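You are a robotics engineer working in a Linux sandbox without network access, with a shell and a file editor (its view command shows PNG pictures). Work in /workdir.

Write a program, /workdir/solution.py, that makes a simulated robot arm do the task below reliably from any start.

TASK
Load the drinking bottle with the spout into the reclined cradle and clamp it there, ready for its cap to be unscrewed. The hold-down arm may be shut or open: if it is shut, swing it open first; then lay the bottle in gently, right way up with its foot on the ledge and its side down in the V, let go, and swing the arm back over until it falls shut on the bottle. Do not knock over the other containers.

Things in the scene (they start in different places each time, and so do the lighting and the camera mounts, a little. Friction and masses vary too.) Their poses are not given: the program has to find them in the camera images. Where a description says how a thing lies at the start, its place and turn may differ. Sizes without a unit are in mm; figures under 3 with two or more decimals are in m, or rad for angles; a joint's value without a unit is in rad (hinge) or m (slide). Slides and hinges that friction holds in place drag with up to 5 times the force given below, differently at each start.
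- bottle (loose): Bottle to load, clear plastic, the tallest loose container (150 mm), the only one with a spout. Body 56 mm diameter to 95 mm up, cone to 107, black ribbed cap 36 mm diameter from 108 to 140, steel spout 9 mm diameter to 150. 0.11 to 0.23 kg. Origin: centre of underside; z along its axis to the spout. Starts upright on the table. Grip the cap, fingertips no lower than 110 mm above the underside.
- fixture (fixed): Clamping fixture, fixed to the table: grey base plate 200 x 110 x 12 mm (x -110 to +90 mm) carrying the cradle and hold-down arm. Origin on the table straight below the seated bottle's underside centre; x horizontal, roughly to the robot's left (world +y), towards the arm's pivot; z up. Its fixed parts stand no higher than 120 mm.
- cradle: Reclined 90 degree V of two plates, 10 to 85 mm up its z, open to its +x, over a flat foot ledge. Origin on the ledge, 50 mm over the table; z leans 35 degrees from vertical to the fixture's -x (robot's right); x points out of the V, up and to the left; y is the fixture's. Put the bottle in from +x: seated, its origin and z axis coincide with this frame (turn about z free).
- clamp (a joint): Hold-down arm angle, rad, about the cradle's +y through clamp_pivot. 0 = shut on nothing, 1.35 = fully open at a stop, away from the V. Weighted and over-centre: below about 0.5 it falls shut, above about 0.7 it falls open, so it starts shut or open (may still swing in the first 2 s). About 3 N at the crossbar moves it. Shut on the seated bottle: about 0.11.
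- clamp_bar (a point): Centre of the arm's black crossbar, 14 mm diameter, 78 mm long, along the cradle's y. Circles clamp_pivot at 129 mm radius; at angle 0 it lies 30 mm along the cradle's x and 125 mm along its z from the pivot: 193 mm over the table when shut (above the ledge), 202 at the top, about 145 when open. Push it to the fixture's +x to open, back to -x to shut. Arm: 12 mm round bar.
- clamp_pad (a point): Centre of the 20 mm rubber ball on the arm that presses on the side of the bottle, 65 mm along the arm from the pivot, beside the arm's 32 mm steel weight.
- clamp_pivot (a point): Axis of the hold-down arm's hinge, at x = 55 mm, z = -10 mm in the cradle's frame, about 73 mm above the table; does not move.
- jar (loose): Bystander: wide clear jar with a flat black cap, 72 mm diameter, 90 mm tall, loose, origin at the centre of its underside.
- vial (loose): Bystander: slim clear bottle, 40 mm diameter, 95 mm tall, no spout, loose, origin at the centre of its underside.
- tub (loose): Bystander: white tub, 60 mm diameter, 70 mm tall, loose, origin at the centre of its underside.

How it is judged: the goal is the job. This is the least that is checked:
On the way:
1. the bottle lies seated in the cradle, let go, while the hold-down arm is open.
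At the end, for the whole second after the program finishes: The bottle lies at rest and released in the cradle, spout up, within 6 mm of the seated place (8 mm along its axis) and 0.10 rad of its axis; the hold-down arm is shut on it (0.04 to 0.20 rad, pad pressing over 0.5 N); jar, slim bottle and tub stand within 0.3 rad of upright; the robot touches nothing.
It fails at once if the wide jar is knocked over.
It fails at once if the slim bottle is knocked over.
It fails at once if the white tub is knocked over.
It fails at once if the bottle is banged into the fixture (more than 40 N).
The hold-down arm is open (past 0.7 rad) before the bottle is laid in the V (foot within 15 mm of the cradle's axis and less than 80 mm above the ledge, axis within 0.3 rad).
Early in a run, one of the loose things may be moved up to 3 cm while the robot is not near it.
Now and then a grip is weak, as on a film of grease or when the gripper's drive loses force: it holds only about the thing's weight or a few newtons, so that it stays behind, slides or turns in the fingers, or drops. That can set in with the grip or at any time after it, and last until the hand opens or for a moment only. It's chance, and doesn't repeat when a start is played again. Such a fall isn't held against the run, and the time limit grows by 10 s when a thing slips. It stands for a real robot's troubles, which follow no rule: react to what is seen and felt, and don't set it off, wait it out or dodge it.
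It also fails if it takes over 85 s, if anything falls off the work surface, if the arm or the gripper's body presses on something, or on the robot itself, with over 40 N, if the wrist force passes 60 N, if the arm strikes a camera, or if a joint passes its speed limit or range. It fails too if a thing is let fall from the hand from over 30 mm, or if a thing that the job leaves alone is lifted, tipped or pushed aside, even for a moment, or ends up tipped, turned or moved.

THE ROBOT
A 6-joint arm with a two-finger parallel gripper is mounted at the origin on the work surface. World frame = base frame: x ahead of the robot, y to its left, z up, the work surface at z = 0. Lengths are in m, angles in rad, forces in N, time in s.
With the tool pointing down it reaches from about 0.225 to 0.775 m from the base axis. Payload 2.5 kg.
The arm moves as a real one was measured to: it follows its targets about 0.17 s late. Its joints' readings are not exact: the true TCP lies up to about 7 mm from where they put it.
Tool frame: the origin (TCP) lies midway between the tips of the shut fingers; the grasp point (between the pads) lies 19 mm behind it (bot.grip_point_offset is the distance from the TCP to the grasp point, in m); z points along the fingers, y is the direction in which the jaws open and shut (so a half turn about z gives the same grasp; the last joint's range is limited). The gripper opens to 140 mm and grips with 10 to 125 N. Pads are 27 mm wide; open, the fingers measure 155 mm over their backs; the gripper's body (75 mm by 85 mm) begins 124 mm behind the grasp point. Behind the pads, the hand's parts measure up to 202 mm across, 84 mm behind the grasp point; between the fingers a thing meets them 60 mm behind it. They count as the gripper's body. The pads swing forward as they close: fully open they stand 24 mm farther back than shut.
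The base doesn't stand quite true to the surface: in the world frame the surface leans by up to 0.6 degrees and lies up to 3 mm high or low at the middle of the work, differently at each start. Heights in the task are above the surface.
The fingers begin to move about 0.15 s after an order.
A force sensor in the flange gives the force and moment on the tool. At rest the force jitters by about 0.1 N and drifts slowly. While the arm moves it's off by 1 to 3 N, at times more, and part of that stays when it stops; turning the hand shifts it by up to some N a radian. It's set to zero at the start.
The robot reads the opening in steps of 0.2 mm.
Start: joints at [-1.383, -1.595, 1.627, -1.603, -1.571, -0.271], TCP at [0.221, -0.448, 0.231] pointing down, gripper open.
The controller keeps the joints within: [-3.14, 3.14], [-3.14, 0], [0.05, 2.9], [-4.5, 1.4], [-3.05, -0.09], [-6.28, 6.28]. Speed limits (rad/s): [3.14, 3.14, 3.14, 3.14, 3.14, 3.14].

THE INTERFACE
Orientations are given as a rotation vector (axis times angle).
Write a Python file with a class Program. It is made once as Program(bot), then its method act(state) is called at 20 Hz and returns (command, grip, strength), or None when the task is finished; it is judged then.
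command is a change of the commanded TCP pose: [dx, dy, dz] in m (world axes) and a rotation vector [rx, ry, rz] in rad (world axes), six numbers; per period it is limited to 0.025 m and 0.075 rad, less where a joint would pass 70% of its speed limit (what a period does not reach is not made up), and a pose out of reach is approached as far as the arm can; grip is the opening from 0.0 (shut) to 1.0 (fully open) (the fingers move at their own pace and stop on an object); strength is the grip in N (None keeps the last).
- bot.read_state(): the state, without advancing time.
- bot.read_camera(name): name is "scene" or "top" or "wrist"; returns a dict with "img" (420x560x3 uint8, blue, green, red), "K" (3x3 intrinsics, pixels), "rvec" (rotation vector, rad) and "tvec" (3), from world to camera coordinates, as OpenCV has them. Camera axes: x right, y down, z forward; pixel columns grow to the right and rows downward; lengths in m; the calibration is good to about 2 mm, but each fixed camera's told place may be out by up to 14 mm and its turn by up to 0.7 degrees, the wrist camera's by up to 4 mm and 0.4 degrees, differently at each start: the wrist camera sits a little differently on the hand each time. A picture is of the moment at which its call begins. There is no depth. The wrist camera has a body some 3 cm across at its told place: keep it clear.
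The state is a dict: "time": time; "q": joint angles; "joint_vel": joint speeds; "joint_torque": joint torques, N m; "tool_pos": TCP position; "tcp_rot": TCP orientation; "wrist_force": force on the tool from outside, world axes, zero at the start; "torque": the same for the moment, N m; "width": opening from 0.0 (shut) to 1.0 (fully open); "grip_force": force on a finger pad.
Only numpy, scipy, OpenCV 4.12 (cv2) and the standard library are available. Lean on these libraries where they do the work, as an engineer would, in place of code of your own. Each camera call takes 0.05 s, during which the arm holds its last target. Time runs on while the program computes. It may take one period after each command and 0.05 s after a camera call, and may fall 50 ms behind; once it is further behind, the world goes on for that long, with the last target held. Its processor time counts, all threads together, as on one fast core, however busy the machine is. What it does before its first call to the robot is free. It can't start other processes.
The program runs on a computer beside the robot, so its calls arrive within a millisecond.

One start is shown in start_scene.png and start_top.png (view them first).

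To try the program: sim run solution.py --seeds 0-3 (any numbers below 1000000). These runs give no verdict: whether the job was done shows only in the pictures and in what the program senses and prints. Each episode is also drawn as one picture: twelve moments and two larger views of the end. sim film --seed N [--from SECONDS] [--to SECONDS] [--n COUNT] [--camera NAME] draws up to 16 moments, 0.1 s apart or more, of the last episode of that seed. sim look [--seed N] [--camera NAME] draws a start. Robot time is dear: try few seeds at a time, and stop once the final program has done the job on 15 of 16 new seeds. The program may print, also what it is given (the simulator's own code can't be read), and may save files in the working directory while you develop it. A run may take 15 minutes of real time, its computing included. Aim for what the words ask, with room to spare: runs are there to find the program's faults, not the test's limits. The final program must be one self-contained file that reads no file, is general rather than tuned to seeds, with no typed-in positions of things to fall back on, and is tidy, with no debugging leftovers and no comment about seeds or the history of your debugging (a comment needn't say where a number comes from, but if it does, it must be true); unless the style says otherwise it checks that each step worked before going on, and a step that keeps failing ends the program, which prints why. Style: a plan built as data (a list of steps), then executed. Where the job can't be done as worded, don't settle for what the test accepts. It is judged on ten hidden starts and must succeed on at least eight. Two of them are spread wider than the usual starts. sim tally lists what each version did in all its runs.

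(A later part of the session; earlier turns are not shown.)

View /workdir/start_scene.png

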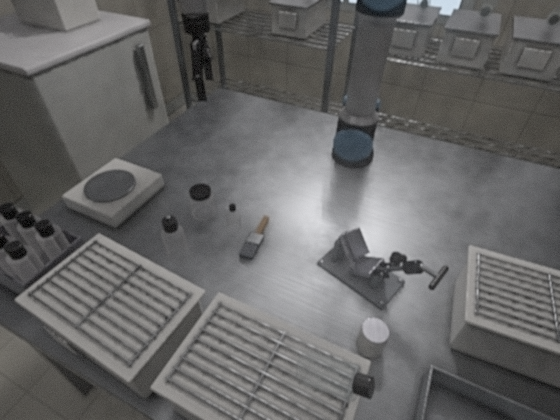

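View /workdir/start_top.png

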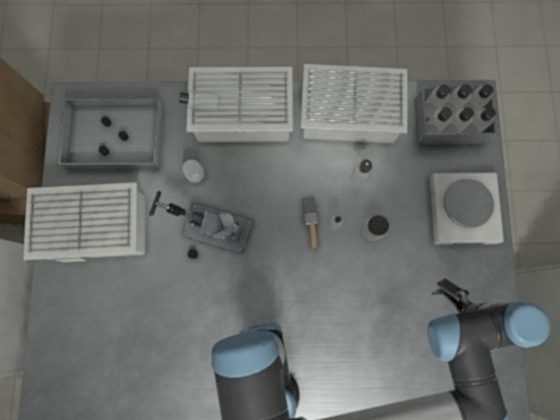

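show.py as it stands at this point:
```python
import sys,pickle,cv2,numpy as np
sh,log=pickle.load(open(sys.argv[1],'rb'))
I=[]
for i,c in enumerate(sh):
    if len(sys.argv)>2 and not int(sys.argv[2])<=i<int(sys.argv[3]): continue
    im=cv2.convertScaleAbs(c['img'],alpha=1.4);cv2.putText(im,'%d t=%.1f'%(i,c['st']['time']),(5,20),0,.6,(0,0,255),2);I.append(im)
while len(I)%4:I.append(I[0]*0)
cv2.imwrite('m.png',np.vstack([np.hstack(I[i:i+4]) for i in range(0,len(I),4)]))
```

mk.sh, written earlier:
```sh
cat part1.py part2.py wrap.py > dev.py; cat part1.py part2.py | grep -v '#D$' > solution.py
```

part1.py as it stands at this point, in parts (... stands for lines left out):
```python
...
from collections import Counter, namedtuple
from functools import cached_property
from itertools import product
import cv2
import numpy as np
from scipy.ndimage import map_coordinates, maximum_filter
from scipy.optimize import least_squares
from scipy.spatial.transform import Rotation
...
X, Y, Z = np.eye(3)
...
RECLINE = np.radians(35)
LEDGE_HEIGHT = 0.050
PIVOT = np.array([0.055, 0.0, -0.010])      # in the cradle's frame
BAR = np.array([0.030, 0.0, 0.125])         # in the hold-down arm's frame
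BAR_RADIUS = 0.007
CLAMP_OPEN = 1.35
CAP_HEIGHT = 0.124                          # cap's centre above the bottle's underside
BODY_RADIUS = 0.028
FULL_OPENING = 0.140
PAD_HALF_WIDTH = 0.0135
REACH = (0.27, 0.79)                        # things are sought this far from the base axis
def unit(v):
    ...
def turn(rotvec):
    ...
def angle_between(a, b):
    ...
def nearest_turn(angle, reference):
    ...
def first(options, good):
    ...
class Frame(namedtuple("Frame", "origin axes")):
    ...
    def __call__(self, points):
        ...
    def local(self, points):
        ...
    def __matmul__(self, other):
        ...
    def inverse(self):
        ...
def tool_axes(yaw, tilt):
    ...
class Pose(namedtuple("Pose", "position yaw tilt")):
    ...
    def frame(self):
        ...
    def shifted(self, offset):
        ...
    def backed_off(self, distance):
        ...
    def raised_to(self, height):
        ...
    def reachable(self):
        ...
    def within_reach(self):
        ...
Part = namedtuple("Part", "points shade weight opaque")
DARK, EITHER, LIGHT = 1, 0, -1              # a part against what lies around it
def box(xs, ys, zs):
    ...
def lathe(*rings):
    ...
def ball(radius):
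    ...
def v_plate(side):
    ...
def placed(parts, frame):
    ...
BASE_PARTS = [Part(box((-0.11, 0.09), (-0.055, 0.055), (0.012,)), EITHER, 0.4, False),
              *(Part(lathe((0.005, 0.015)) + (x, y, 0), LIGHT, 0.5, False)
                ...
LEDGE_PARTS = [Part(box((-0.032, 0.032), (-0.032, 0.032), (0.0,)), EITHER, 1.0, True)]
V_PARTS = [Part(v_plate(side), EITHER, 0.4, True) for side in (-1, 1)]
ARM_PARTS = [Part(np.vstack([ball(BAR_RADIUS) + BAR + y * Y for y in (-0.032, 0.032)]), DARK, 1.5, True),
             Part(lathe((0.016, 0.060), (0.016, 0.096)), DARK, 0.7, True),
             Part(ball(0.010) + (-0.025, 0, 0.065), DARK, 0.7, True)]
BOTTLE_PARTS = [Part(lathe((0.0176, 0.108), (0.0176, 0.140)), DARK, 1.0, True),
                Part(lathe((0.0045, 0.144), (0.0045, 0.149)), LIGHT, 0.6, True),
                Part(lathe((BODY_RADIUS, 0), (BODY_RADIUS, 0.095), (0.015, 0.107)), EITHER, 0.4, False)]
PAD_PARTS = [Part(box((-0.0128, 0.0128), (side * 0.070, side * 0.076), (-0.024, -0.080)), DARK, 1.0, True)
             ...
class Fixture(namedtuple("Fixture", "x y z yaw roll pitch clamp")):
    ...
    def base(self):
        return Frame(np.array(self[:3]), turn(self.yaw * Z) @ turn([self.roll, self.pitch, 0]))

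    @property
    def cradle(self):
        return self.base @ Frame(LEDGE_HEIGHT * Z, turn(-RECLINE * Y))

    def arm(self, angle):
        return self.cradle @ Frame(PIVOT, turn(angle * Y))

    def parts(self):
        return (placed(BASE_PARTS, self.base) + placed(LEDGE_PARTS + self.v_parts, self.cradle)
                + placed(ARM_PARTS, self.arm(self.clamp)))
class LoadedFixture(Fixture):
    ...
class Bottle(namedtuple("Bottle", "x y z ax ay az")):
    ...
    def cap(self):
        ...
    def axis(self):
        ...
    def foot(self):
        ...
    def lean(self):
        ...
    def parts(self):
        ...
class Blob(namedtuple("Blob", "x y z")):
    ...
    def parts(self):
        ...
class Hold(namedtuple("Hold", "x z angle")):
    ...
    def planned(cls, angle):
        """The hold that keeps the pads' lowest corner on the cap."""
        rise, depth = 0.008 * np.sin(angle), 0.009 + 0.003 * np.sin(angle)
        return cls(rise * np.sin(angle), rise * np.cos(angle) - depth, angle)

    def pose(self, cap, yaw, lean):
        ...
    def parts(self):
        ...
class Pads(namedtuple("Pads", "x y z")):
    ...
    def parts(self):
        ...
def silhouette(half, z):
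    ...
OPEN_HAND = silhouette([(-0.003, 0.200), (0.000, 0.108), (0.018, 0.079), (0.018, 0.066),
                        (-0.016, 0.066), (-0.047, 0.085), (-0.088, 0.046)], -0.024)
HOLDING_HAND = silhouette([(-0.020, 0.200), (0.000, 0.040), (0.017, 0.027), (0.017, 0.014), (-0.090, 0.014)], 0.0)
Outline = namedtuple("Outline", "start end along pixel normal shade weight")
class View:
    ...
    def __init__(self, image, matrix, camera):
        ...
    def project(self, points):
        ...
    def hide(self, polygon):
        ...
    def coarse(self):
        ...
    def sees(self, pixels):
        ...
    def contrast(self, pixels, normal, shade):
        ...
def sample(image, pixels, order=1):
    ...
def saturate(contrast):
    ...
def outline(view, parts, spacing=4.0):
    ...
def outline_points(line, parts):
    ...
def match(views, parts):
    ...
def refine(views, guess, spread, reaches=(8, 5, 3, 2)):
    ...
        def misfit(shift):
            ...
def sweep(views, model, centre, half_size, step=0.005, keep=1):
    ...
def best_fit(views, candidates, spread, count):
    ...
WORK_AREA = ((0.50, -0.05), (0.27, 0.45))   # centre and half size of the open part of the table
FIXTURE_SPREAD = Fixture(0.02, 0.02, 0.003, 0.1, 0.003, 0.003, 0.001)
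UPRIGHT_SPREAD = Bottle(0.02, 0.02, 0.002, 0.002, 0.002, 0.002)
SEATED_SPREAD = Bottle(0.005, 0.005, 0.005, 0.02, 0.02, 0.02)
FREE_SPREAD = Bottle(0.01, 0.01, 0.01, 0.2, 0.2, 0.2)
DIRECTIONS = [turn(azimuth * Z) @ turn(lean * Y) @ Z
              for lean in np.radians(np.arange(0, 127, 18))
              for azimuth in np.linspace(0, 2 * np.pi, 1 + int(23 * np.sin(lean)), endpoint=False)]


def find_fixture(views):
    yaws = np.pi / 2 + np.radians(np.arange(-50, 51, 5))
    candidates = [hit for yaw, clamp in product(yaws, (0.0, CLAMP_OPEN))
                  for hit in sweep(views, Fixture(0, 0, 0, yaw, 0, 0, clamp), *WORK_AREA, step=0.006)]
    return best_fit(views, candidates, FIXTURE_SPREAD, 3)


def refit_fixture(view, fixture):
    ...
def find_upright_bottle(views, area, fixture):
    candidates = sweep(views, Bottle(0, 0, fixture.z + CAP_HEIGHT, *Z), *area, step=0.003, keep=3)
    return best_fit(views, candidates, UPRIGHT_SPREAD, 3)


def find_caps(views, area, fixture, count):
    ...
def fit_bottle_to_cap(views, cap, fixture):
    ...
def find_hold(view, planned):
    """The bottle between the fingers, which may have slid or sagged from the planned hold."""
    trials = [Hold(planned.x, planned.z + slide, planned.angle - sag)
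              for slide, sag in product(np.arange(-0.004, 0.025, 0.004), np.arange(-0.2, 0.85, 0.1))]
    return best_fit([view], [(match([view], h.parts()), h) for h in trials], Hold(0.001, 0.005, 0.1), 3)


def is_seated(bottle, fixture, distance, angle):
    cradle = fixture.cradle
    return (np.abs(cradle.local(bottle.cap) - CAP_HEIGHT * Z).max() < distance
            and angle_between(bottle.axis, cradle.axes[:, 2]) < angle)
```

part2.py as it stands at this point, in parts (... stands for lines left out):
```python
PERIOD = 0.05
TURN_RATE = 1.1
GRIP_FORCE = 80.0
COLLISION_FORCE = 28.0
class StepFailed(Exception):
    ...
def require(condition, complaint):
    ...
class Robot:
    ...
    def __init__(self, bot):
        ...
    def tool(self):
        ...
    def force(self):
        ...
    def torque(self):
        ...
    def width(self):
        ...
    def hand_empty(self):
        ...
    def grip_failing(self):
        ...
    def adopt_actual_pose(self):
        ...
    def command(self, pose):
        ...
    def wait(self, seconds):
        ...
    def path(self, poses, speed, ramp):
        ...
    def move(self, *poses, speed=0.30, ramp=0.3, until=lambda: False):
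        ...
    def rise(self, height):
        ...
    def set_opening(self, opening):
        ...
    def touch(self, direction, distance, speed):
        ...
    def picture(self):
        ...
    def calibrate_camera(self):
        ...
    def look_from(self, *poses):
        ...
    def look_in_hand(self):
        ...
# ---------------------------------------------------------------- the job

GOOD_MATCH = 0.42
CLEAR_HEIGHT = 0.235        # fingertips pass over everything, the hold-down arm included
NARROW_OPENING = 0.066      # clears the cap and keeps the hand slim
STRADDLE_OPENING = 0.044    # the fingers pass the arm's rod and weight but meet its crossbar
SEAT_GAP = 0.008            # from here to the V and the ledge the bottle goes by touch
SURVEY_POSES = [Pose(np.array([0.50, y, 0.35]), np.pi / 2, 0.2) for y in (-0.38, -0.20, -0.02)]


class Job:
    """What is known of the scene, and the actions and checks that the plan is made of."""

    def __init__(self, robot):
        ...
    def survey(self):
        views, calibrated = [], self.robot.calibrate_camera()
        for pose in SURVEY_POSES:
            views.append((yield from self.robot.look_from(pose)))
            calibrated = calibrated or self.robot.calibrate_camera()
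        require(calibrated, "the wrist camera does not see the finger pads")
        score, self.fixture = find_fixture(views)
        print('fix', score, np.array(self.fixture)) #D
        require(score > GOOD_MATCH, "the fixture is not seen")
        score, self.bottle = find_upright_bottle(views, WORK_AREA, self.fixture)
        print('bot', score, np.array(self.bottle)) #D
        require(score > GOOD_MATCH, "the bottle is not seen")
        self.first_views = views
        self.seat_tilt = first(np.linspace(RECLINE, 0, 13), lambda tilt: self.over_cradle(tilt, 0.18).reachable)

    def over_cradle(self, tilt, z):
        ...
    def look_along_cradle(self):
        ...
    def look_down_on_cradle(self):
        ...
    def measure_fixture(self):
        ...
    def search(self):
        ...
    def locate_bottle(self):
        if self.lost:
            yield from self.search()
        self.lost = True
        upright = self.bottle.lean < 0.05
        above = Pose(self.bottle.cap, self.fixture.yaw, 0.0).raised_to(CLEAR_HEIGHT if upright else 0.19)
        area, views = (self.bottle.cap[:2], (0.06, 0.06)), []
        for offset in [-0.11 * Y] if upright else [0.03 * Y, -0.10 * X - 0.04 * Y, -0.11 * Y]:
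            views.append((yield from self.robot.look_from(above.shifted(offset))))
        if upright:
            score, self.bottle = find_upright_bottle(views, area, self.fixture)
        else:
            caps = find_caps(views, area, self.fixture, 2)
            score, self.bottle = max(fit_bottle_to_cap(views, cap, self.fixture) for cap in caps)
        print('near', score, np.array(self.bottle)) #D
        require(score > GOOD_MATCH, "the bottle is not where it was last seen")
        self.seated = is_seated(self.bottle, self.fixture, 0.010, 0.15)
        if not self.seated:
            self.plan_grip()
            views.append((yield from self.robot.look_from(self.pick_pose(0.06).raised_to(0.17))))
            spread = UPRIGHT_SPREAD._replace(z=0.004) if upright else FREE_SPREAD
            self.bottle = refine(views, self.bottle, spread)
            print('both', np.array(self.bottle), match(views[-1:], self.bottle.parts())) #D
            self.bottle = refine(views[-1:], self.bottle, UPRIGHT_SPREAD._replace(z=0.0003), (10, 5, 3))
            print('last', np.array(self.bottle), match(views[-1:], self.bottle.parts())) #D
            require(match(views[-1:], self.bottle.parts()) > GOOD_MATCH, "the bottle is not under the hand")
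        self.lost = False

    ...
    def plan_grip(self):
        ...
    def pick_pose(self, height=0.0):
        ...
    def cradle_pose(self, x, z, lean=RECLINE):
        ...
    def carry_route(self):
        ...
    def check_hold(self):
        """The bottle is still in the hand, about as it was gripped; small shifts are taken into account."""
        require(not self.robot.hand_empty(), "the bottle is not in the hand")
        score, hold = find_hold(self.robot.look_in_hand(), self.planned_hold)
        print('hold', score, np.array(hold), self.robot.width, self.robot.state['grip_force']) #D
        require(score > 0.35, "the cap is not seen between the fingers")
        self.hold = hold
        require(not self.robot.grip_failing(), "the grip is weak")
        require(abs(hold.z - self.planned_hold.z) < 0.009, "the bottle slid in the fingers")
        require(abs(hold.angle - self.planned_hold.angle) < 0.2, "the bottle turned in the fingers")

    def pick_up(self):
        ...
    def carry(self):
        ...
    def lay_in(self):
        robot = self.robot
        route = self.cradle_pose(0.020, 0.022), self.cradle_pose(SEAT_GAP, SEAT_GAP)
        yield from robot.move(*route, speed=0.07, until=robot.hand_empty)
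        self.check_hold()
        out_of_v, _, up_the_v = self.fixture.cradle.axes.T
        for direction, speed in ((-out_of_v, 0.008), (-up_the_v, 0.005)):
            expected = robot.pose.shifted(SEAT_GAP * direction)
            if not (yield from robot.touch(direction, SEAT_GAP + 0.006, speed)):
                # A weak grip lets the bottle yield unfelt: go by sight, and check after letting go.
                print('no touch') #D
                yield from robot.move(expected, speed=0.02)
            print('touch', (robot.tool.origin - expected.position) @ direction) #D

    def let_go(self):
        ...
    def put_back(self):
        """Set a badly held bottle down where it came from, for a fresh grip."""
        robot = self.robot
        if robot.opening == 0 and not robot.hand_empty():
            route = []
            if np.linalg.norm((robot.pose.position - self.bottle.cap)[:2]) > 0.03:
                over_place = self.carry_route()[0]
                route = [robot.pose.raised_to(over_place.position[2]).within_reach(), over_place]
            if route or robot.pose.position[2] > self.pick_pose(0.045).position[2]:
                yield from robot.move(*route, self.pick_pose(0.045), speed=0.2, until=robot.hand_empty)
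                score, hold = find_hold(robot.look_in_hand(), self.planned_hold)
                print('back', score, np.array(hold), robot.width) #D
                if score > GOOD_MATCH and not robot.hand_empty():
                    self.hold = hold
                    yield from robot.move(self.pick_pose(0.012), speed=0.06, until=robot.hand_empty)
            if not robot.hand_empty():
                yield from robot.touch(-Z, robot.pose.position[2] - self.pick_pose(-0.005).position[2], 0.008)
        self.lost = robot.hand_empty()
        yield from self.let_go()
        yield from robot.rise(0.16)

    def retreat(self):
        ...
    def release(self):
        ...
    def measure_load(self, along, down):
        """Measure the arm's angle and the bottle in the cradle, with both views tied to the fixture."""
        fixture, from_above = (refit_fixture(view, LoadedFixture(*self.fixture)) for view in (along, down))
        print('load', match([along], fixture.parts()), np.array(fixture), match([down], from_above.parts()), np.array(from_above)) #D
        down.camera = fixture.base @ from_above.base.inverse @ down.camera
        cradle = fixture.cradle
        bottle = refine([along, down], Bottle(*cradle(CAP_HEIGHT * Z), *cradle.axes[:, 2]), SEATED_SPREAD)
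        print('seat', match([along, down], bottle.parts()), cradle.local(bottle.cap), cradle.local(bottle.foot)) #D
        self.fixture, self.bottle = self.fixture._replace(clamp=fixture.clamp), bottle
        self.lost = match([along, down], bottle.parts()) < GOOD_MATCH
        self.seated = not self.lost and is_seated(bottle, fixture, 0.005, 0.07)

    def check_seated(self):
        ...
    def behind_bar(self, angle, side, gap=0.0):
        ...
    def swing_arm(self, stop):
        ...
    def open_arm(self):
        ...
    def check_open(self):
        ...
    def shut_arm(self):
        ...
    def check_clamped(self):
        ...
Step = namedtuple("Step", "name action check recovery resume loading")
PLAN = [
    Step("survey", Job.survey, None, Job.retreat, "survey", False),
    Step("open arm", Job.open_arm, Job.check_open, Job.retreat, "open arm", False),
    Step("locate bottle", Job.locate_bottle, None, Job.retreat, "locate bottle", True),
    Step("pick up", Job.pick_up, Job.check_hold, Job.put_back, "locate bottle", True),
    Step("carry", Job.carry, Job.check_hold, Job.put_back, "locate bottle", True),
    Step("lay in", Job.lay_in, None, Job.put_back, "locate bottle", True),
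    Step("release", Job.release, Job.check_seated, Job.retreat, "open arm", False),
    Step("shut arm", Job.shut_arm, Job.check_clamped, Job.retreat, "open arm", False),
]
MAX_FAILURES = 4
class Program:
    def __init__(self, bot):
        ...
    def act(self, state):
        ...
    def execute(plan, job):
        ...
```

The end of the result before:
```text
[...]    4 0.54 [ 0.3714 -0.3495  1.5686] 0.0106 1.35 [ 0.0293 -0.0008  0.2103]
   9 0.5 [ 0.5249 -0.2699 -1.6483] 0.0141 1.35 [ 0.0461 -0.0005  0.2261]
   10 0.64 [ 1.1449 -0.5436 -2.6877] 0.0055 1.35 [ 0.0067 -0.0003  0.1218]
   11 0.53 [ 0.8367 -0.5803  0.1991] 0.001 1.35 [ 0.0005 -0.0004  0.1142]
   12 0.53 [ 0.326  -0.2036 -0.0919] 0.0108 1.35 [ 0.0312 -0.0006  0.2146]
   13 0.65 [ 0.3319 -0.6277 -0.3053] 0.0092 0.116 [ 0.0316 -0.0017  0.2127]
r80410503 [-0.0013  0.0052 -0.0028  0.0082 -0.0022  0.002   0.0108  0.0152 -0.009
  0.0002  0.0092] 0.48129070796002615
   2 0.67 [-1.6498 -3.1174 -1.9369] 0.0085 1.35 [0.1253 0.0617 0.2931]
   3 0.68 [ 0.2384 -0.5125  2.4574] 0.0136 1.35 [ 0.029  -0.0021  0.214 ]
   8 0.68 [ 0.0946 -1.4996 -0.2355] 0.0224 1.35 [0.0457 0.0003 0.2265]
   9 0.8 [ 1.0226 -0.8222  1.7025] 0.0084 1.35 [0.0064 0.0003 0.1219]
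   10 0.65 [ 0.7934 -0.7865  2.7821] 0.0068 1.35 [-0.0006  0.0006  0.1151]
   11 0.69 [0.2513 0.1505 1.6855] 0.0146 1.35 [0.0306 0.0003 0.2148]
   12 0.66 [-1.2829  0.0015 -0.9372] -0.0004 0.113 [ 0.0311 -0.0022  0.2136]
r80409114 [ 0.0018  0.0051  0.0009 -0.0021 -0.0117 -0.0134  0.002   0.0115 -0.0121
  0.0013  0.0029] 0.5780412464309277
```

```bash
cd /workdir; cat > ed.py <<'E'
def rep(fn,a,b):
    s=open(fn).read(); assert s.count(a)==1,(s.count(a),a); open(fn,'w').write(s.replace(a,b))
E
python3 - <<'E'
from ed import rep
rep('part1.py','''*area, step=0.003, keep=3)
    return best_fit(views, candidates, UPRIGHT_SPREAD, 3)''','''*area, step=0.003, keep=10)
    candidates = [(score - fixture.covers(bottle.cap), bottle) for score, bottle in candidates]
    return best_fit(views, candidates, UPRIGHT_SPREAD, 3)''')
rep('part1.py','''    def arm(self, angle):''','''    def covers(self, point):
        x, y, _ = self.base.local(point)
        return -0.11 < x < 0.17 and abs(y) < 0.055

    def arm(self, angle):''')
rep('part1.py','''def is_seated(bottle, fixture, distance, angle):
    cradle = fixture.cradle
    return (np.abs(cradle.local(bottle.cap) - CAP_HEIGHT * Z).max() < distance
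            and angle_between(bottle.axis, cradle.axes[:, 2]) < angle)''','''def is_seated(bottle, fixture, slack=1.0):
    cradle = fixture.cradle
    offset = np.abs(cradle.local(bottle.cap) - CAP_HEIGHT * Z) / (0.006, 0.006, 0.008)
    return offset.max() < slack and angle_between(bottle.axis, cradle.axes[:, 2]) < 0.1 * slack''')
rep('part2.py',"np.pi / 2, 0.2) for y in (-0.38, -0.20, -0.02)","np.pi / 2, 0.25) for y in (-0.37, -0.15, 0.07)")
rep('part2.py',"find_fixture(views)","find_fixture(views[1:])")
rep('part2.py',"        score, self.bottle = find_upright_bottle(views, WORK_AREA, self.fixture)\n","        # Each view is searched alone, as the bottle may be moved between them.\n        score, self.bottle = max(find_upright_bottle([view], WORK_AREA, self.fixture) for view in views[:2])\n")
rep('part2.py',"        if self.lost:\n            yield from self.search()\n        self.lost = True","        was_lost, self.lost = self.lost, True\n        if was_lost:\n            yield from self.search()")
rep('part2.py',"is_seated(self.bottle, self.fixture, 0.010, 0.15)","was_lost and is_seated(self.bottle, self.fixture, slack=1.7)")
rep('part2.py',"is_seated(bottle, fixture, 0.005, 0.07)","is_seated(bottle, fixture)")
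rep('part2.py','''        for direction, speed in ((-out_of_v, 0.008), (-up_the_v, 0.005)):''','''        for direction, beyond, speed in ((-out_of_v, 0.006, 0.008), (-up_the_v, 0.010, 0.006)):''')
rep('part2.py',"SEAT_GAP + 0.006, speed","SEAT_GAP + beyond, speed")
rep('part2.py','''        self.hold = hold
        require(not self.robot.grip_failing(), "the grip is weak")
        require(abs(hold.z - self.planned_hold.z) < 0.009, "the bottle slid in the fingers")
        require(abs(hold.angle - self.planned_hold.angle) < 0.2, "the bottle turned in the fingers")''','''        _, slid, turned = np.abs(np.subtract(hold, self.planned_hold))
        self.hold = hold if slid > 0.005 or turned > 0.05 else self.planned_hold
        require(not self.robot.grip_failing(), "the grip is weak")
        require(slid < 0.010, "the bottle slid in the fingers")
        require(turned < 0.2, "the bottle turned in the fingers")''')
rep('part1.py',"0.009 + 0.003 * np.sin(angle)","0.008 + 0.004 * np.sin(angle)")
E
cat > droptest.py <<'E'

# development only: measure the spout's height by touch, and lose the bottle once during the carry
FRACTION=0.5; PROBE=True
_pick,_carry=Job.pick_up,Job.carry
def pick(self):
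    r=self.robot
    if PROBE and not hasattr(self,'probed'):
        self.probed=1; p=r.pose
        yield from r.set_opening(0.0)
        yield from r.move(Pose(self.bottle.cap+0.033*Z,p.yaw,0))
        hit=yield from r.touch(-Z,0.014,0.006)
        print('SPOUT',hit,'true cap z minus estimate',r.tool.origin[2]-0.0007-0.026-self.bottle.z)
        yield from r.move(p)
    yield from _pick(self)
def carry(self):
    r=self.robot
    for c in _carry(self):
        a,b=self.bottle.cap[:2],self.carry_route()[1].position[:2]
        if not hasattr(self,'dropped') and np.linalg.norm(r.tool.origin[:2]-a)>FRACTION*np.linalg.norm(b-a):
            self.dropped=1
            for i in range(7): yield (c[0]*(i==0),0.33,c[2])
            yield from r.wait(.6)
        else: yield c
PLAN[3]=PLAN[3]._replace(action=pick);PLAN[4]=PLAN[4]._replace(action=carry)
E
sh mk.sh; cat dev.py droptest.py > devdrop.py; sim run devdrop.py --seeds 12-15
```

```text
seed 12: stopped at 37.93 s: the force at the wrist passed 60 N (37.93 s, 3.71 s of it while the program computed)
  peaks (forces smoothed over 0.04 s; joint_speed as a share of its limit): {'wrist_N': 60.46, 'joint_speed': 0.33}
  printed:
    == 0.0 survey
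    cal 0.5561847532473138 [ 0.0016 -0.0006 -0.0029]
    LOG /workdir/data/r85111189.pkl
    fix 0.6559952824423132 [0.5963 0.1314 0.0034 1.3511 0.0003 0.0019 1.3502]
    bot 0.7408126373421335 [ 0.5572 -0.3102  0.1263 -0.0001 -0.0002  1.    ]
    == 5.9 open arm
    meas 0.6815369865534728 [ 0.5969  0.1314  0.0029  1.3581 -0.0016  0.0045  1.3501] 0.6108652381980153
    == 8.5 locate bottle
    near 0.7189162199724098 [ 0.5573 -0.31    0.1249 -0.0001  0.0001  1.    ]
    both [ 0.5582 -0.311   0.1289 -0.0013  0.001   1.    ] 0.6951854518371487
    last [ 0.5583 -0.3112  0.1288 -0.0018  0.0015  1.    ] 0.7006797048312275
    == 11.8 pick up
    SPOUT True true cap z minus estimate 0.003024153386610079
    hold 0.7302899786853588 [-0.001  -0.0037 -0.0015] 0.031977 78.80306839942932
    == 18.5 carry
    step 'carry' failed: the grip gave way
    == 23.3 locate bottle
    search up 0.2871676640134473 [ 0.468   0.2182  0.1263 -0.0001 -0.0001  1.    ]
        0.43946783949422163 0.4359861090528239 [ 0.4483  0.2572  0.0072 -0.0096 -0.9023 -0.3171]
        0.40513399180709025 0.40599946551510385 [ 0.463   0.2412  0.0566 -0.6458  0.3646 -0.6631]
        0.45962040305638646 0.23159965791934972 [ 0.7572 -0.0142  0.0338 -0.8794  0.1056 -0.4285]
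        0.4574705968938794 0.4542034239329419 [ 0.4557  0.2331  0.0949  0.0829 -0.3051  0.9353]
        0.46728627092394887 0.28859007607053666 [ 0.7313 -0.0241  0.0825 -0.7696  0.3319 -0.5372]
        0.4364773036573732 0.42950884814877716 [ 0.5959  0.1037  0.0228  0.3672 -0.8896 -0.2645]
    near 0.47324974883672255 [ 0.7546 -0.0129  0.0319  0.9952 -0.059  -0.0379]
    both [ 0.7555 -0.0125  0.0329  0.9952 -0.0466  0.0103] 0.5150143978997624
    last [ 0.7563 -0.0117  0.0328  0.9952 -0.0466  0.0105] 0.520388327324389
    == 36.2 pick up
seed 13: ran (65.22 s, 3.82 s of it while the program computed)
  peaks (forces smoothed over 0.04 s; joint_speed as a share of its limit): {'wrist_N': 12.68, 'joint_speed': 0.5}
  printed:
    == 0.0 survey
    cal 0.563470750189875 [ 0.0009  0.0023 -0.0026]
    LOG /workdir/data/r85116713.pkl
    fix 0.6723842979811913 [ 0.4832  0.1403  0.0008  1.4049 -0.0018  0.0025  1.3501]
    bot 0.745372155500575 [ 0.3652 -0.3166  0.1241  0.      0.0002  1.    ]
    == 5.9 open arm
    meas 0.6213295429924941 [ 0.4823  0.1392  0.0021  1.4071 -0.0029  0.0035  1.35  ] 0.6108652381980153
    == 8.4 locate bottle
    near 0.7369354571463433 [ 0.3644 -0.3175  0.1246 -0.0002  0.0006  1.    ]
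    both [ 0.3646 -0.3177  0.1246 -0.0004  0.0013  1.    ] 0.757150031850401
    last [ 0.3646 -0.3179  0.1245 -0.0003  0.0014  1.    ] 0.7588420667653455
    == 11.8 pick up
    SPOUT True true cap z minus estimate 0.0038535571980285316
    hold 0.6921457134193995 [-0.0009 -0.0054  0.0032] 0.032148 78.45432847738266
    == 18.4 carry
    step 'carry' failed: the grip gave way
    == 23.3 locate bottle
    search up 0.5405741575382709 [ 0.5006  0.2455  0.1256 -0.0001 -0.0002  1.    ]
        0.4143728356506619 0.03595452558109472 [ 0.3176  0.0737  0.0282  0.6488  0.5974 -0.3093]
        0.6138021436335617 0.6193614164747293 [ 0.4475  0.2844  0.0101 -0.2911  0.7774 -0.5544]
        0.5455657541912404 0.549739159626218 [ 0.4522  0.2703  0.0487 -0.3492  0.7214 -0.5972]
        0.5262700191853529 0.5162355064968664 [0.4906 0.1842 0.0781 0.0357 0.9974 0.0365]
        0.6237903554457 0.6320993408101028 [ 0.4986  0.2849  0.0164  0.2162  0.8029 -0.5539]
        0.6345370625793088 0.625128560081453 [ 0.499   0.2625  0.0778  0.1292  0.7145 -0.6751]
    near 0.49220309671007223 [ 0.3182  0.0713  0.031  -0.6454  0.7117  0.0336]
    both [ 0.3183  0.0718  0.0281 -0.6473  0.7103  0.0257] 0.5214873243830891
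    last [ 0.3185  0.0728  0.0281 -0.6477  0.7099  0.0258] 0.49630427699331875
    == 36.7 pick up
    hold 0.40792917902352105 [ 0.0086 -0.0178  1.2748] 0.031806 80.18681287765503
    == 41.2 carry
    hold 0.5063819219138495 [ 0.0058 -0.0085  1.3294] 0.031806 80.09002044796944
    == 45.5 lay in
    hold 0.418756946943646 [ 0.0081 -0.0169  1.2815] 0.031806 80.10631129145622
    touch 0.002922817727467303
    touch -0.0020569772023040114
    == 50.5 release
    load 0.6323594235021078 [ 0.4822  0.1395  0.0018  1.4064 -0.0037  0.0046  1.35  ] 0.6892232789911222 [ 0.4834  0.1407 -0.0014  1.4085 -0.0026  0.0031  1.3499]
    seat 0.6044253013315916 [0.0004 0.0001 0.1272] [0.007  0.0001 0.0034]
    == 55.0 shut arm
    load 0.6909210490082937 [ 0.4822  0.1391  0.0017  1.4063 -0.0052  0.0046  0.1025] 0.6783259164095662 [ 0.4834  0.1411  0.0018  1.4064 -0.0036  0.0038  0.0793]
    seat 0.5892276032812083 [0.0007 0.0003 0.1271] [0.0053 0.0048 0.0033]
    done: bottle seated, hold-down arm shut at 0.10 rad
seed 14: ran (59.42 s, 3.92 s of it while the program computed)
  peaks (forces smoothed over 0.04 s; joint_speed as a share of its limit): {'wrist_N': 17.21, 'joint_speed': 0.38}
  printed:
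    == 0.0 survey
    cal 0.5591438638813507 [-0.0008  0.001  -0.0021]
    LOG /workdir/data/r85112563.pkl
    fix 0.6119311634249542 [ 0.5115 -0.0531 -0.0015  1.8402  0.0004  0.0043  1.3502]
    bot 0.6915178042408755 [ 0.483  -0.3472  0.1225 -0.0002  0.      1.    ]
    == 5.9 open arm
    meas 0.6177357059961948 [ 0.51   -0.0536 -0.0009  1.8357 -0.0004  0.0062  1.3501] 0.6108652381980153
    == 8.9 locate bottle
    near 0.6847433224754953 [ 0.482  -0.3449  0.1225  0.0001  0.0005  1.    ]
    both [ 0.4824 -0.3454  0.1248 -0.0003  0.0019  1.    ] 0.7269800116460515
    last [ 0.4829 -0.3457  0.1247 -0.0007  0.0025  1.    ] 0.7436274296937886
    == 11.7 pick up
    SPOUT True true cap z minus estimate 0.004923116513467371
    hold 0.7015875317214899 [-0.001  -0.0049 -0.0048] 0.032148 78.5238741338253
    == 18.0 carry
    step 'carry' failed: the grip gave way
    == 22.4 locate bottle
    search up 0.3942691459191561 [ 0.5355 -0.3728  0.1224 -0.0001  0.0005  1.    ]
        0.49893311986938255 0.07412360496165835 [ 0.5461 -0.3766  0.0303  0.1883 -0.9756  0.0625]
        0.5094153887165966 0.5033170825924999 [ 0.4896  0.3123  0.0051 -0.4655  0.8544 -0.1603]
        0.47042195731501635 0.4756455031478258 [ 0.4917  0.2848  0.0699 -0.3234  0.7447 -0.5838]
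        0.42731680301923197 0.03149286616495878 [ 0.5349 -0.3715  0.1216 -0.0103  0.0746  0.9942]
        0.4651585823657107 0.45442575171984456 [ 0.4924  0.2708  0.0994 -0.2786  0.678  -0.6708]
        0.4473805847293388 0.06234421310760016 [ 0.531  -0.3665  0.1555 -0.0313  0.0144  0.9988]
    near 0.48728260071845186 [ 0.5464 -0.3776  0.028   0.1959 -0.9763  0.046 ]
    both [ 0.5465 -0.3772  0.0279  0.1967 -0.9759  0.0518] 0.5092853443879928
    last [ 0.5464 -0.3765  0.0279  0.1969 -0.9758  0.0517] 0.5234008971182894
    == 34.1 pick up
    hold 0.42727489851713013 [ 0.0075 -0.0102  1.275 ] 0.031806 80.22402986884117
    == 38.6 carry
    hold 0.4086850378516595 [ 0.0069 -0.0156  1.3891] 0.031806 80.15404835343361
    == 41.9 lay in
    hold 0.4381026363927721 [ 0.0097 -0.0116  1.3981] 0.031806 80.31127005815506
    touch -0.007429530790635061
    touch -0.008059950836706919
    == 44.6 release
    load 0.6169324343334832 [ 0.5102 -0.0541  0.0002  1.8361 -0.      0.0073  1.3501] 0.6674361032510246 [ 0.5111 -0.054  -0.0009  1.8282 -0.0006  0.0082  1.3501]
    seat 0.612319366418691 [0.0023 0.0011 0.1272] [0.0074 0.0035 0.0034]
    == 49.1 shut arm
    load 0.6252484297392638 [ 0.5101 -0.054  -0.0003  1.8375 -0.0022  0.0062  0.1185] 0.6145592885672065 [ 0.5103 -0.0531  0.0008  1.8234 -0.0004  0.0057  0.0971]
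    seat 0.6073567102511237 [0.0027 0.0004 0.1284] [0.0055 0.0024 0.0044]
    done: bottle seated, hold-down arm shut at 0.12 rad
seed 15: ran (12.02 s, 1.42 s of it while the program computed)
  peaks (forces smoothed over 0.04 s; joint_speed as a share of its limit): {'wrist_N': 1.87, 'joint_speed': 0.3}
  printed:
    == 0.0 survey
    cal 0.5441606613855101 [ 0.0011 -0.0037 -0.0033]
    LOG /workdir/data/r85116506.pkl
    fix 0.45198111622452325 [ 0.5106  0.04   -0.003   1.2551  0.0003  0.0019  0.    ]
    bot 0.7572560516177598 [ 0.6567 -0.1823  0.1201 -0.0002  0.0001  1.    ]
    == 5.9 open arm
    meas 0.6960182316818505 [ 0.5088  0.0404 -0.0022  1.2599  0.0001  0.0036  0.7225] 0.6108652381980153
    step 'open arm' failed: the hold-down arm is not open (0.72 rad)
    == 8.6 open arm
    meas 0.6854685148939209 [ 0.5087  0.0402 -0.0022  1.2602 -0.0003  0.0053  0.7236] 0.6108652381980153
    step 'open arm' failed: the hold-down arm is not open (0.72 rad)
    == 9.3 open arm
    meas 0.6902107361933594 [ 0.5087  0.04   -0.0019  1.2594 -0.0005  0.0069  0.7202] 0.6108652381980153
    step 'open arm' failed: the hold-down arm is not open (0.72 rad)
    == 10.0 open arm
    meas 0.6896989239808813 [ 0.5086  0.04   -0.0015  1.2596 -0.0007  0.0081  0.7176] 0.6108652381980153
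    step 'open arm' failed: the hold-down arm is not open (0.72 rad)
    giving up: step 'open arm' failed 4 times
seed 12 drawn, picture: /workdir/pics/film_14_12.png
seed 13 drawn, picture: /workdir/pics/film_14_13.png
seed 14 drawn, picture: /workdir/pics/film_14_14.png
seed 15 drawn, picture: /workdir/pics/film_14_15.png
4 run
```

View /workdir/pics/film_14_12.png

View /workdir/pics/film_14_15.png

```bash
cd /workdir; python3 show.py data/r85112563.pkl 7 19
```

View /workdir/m.png

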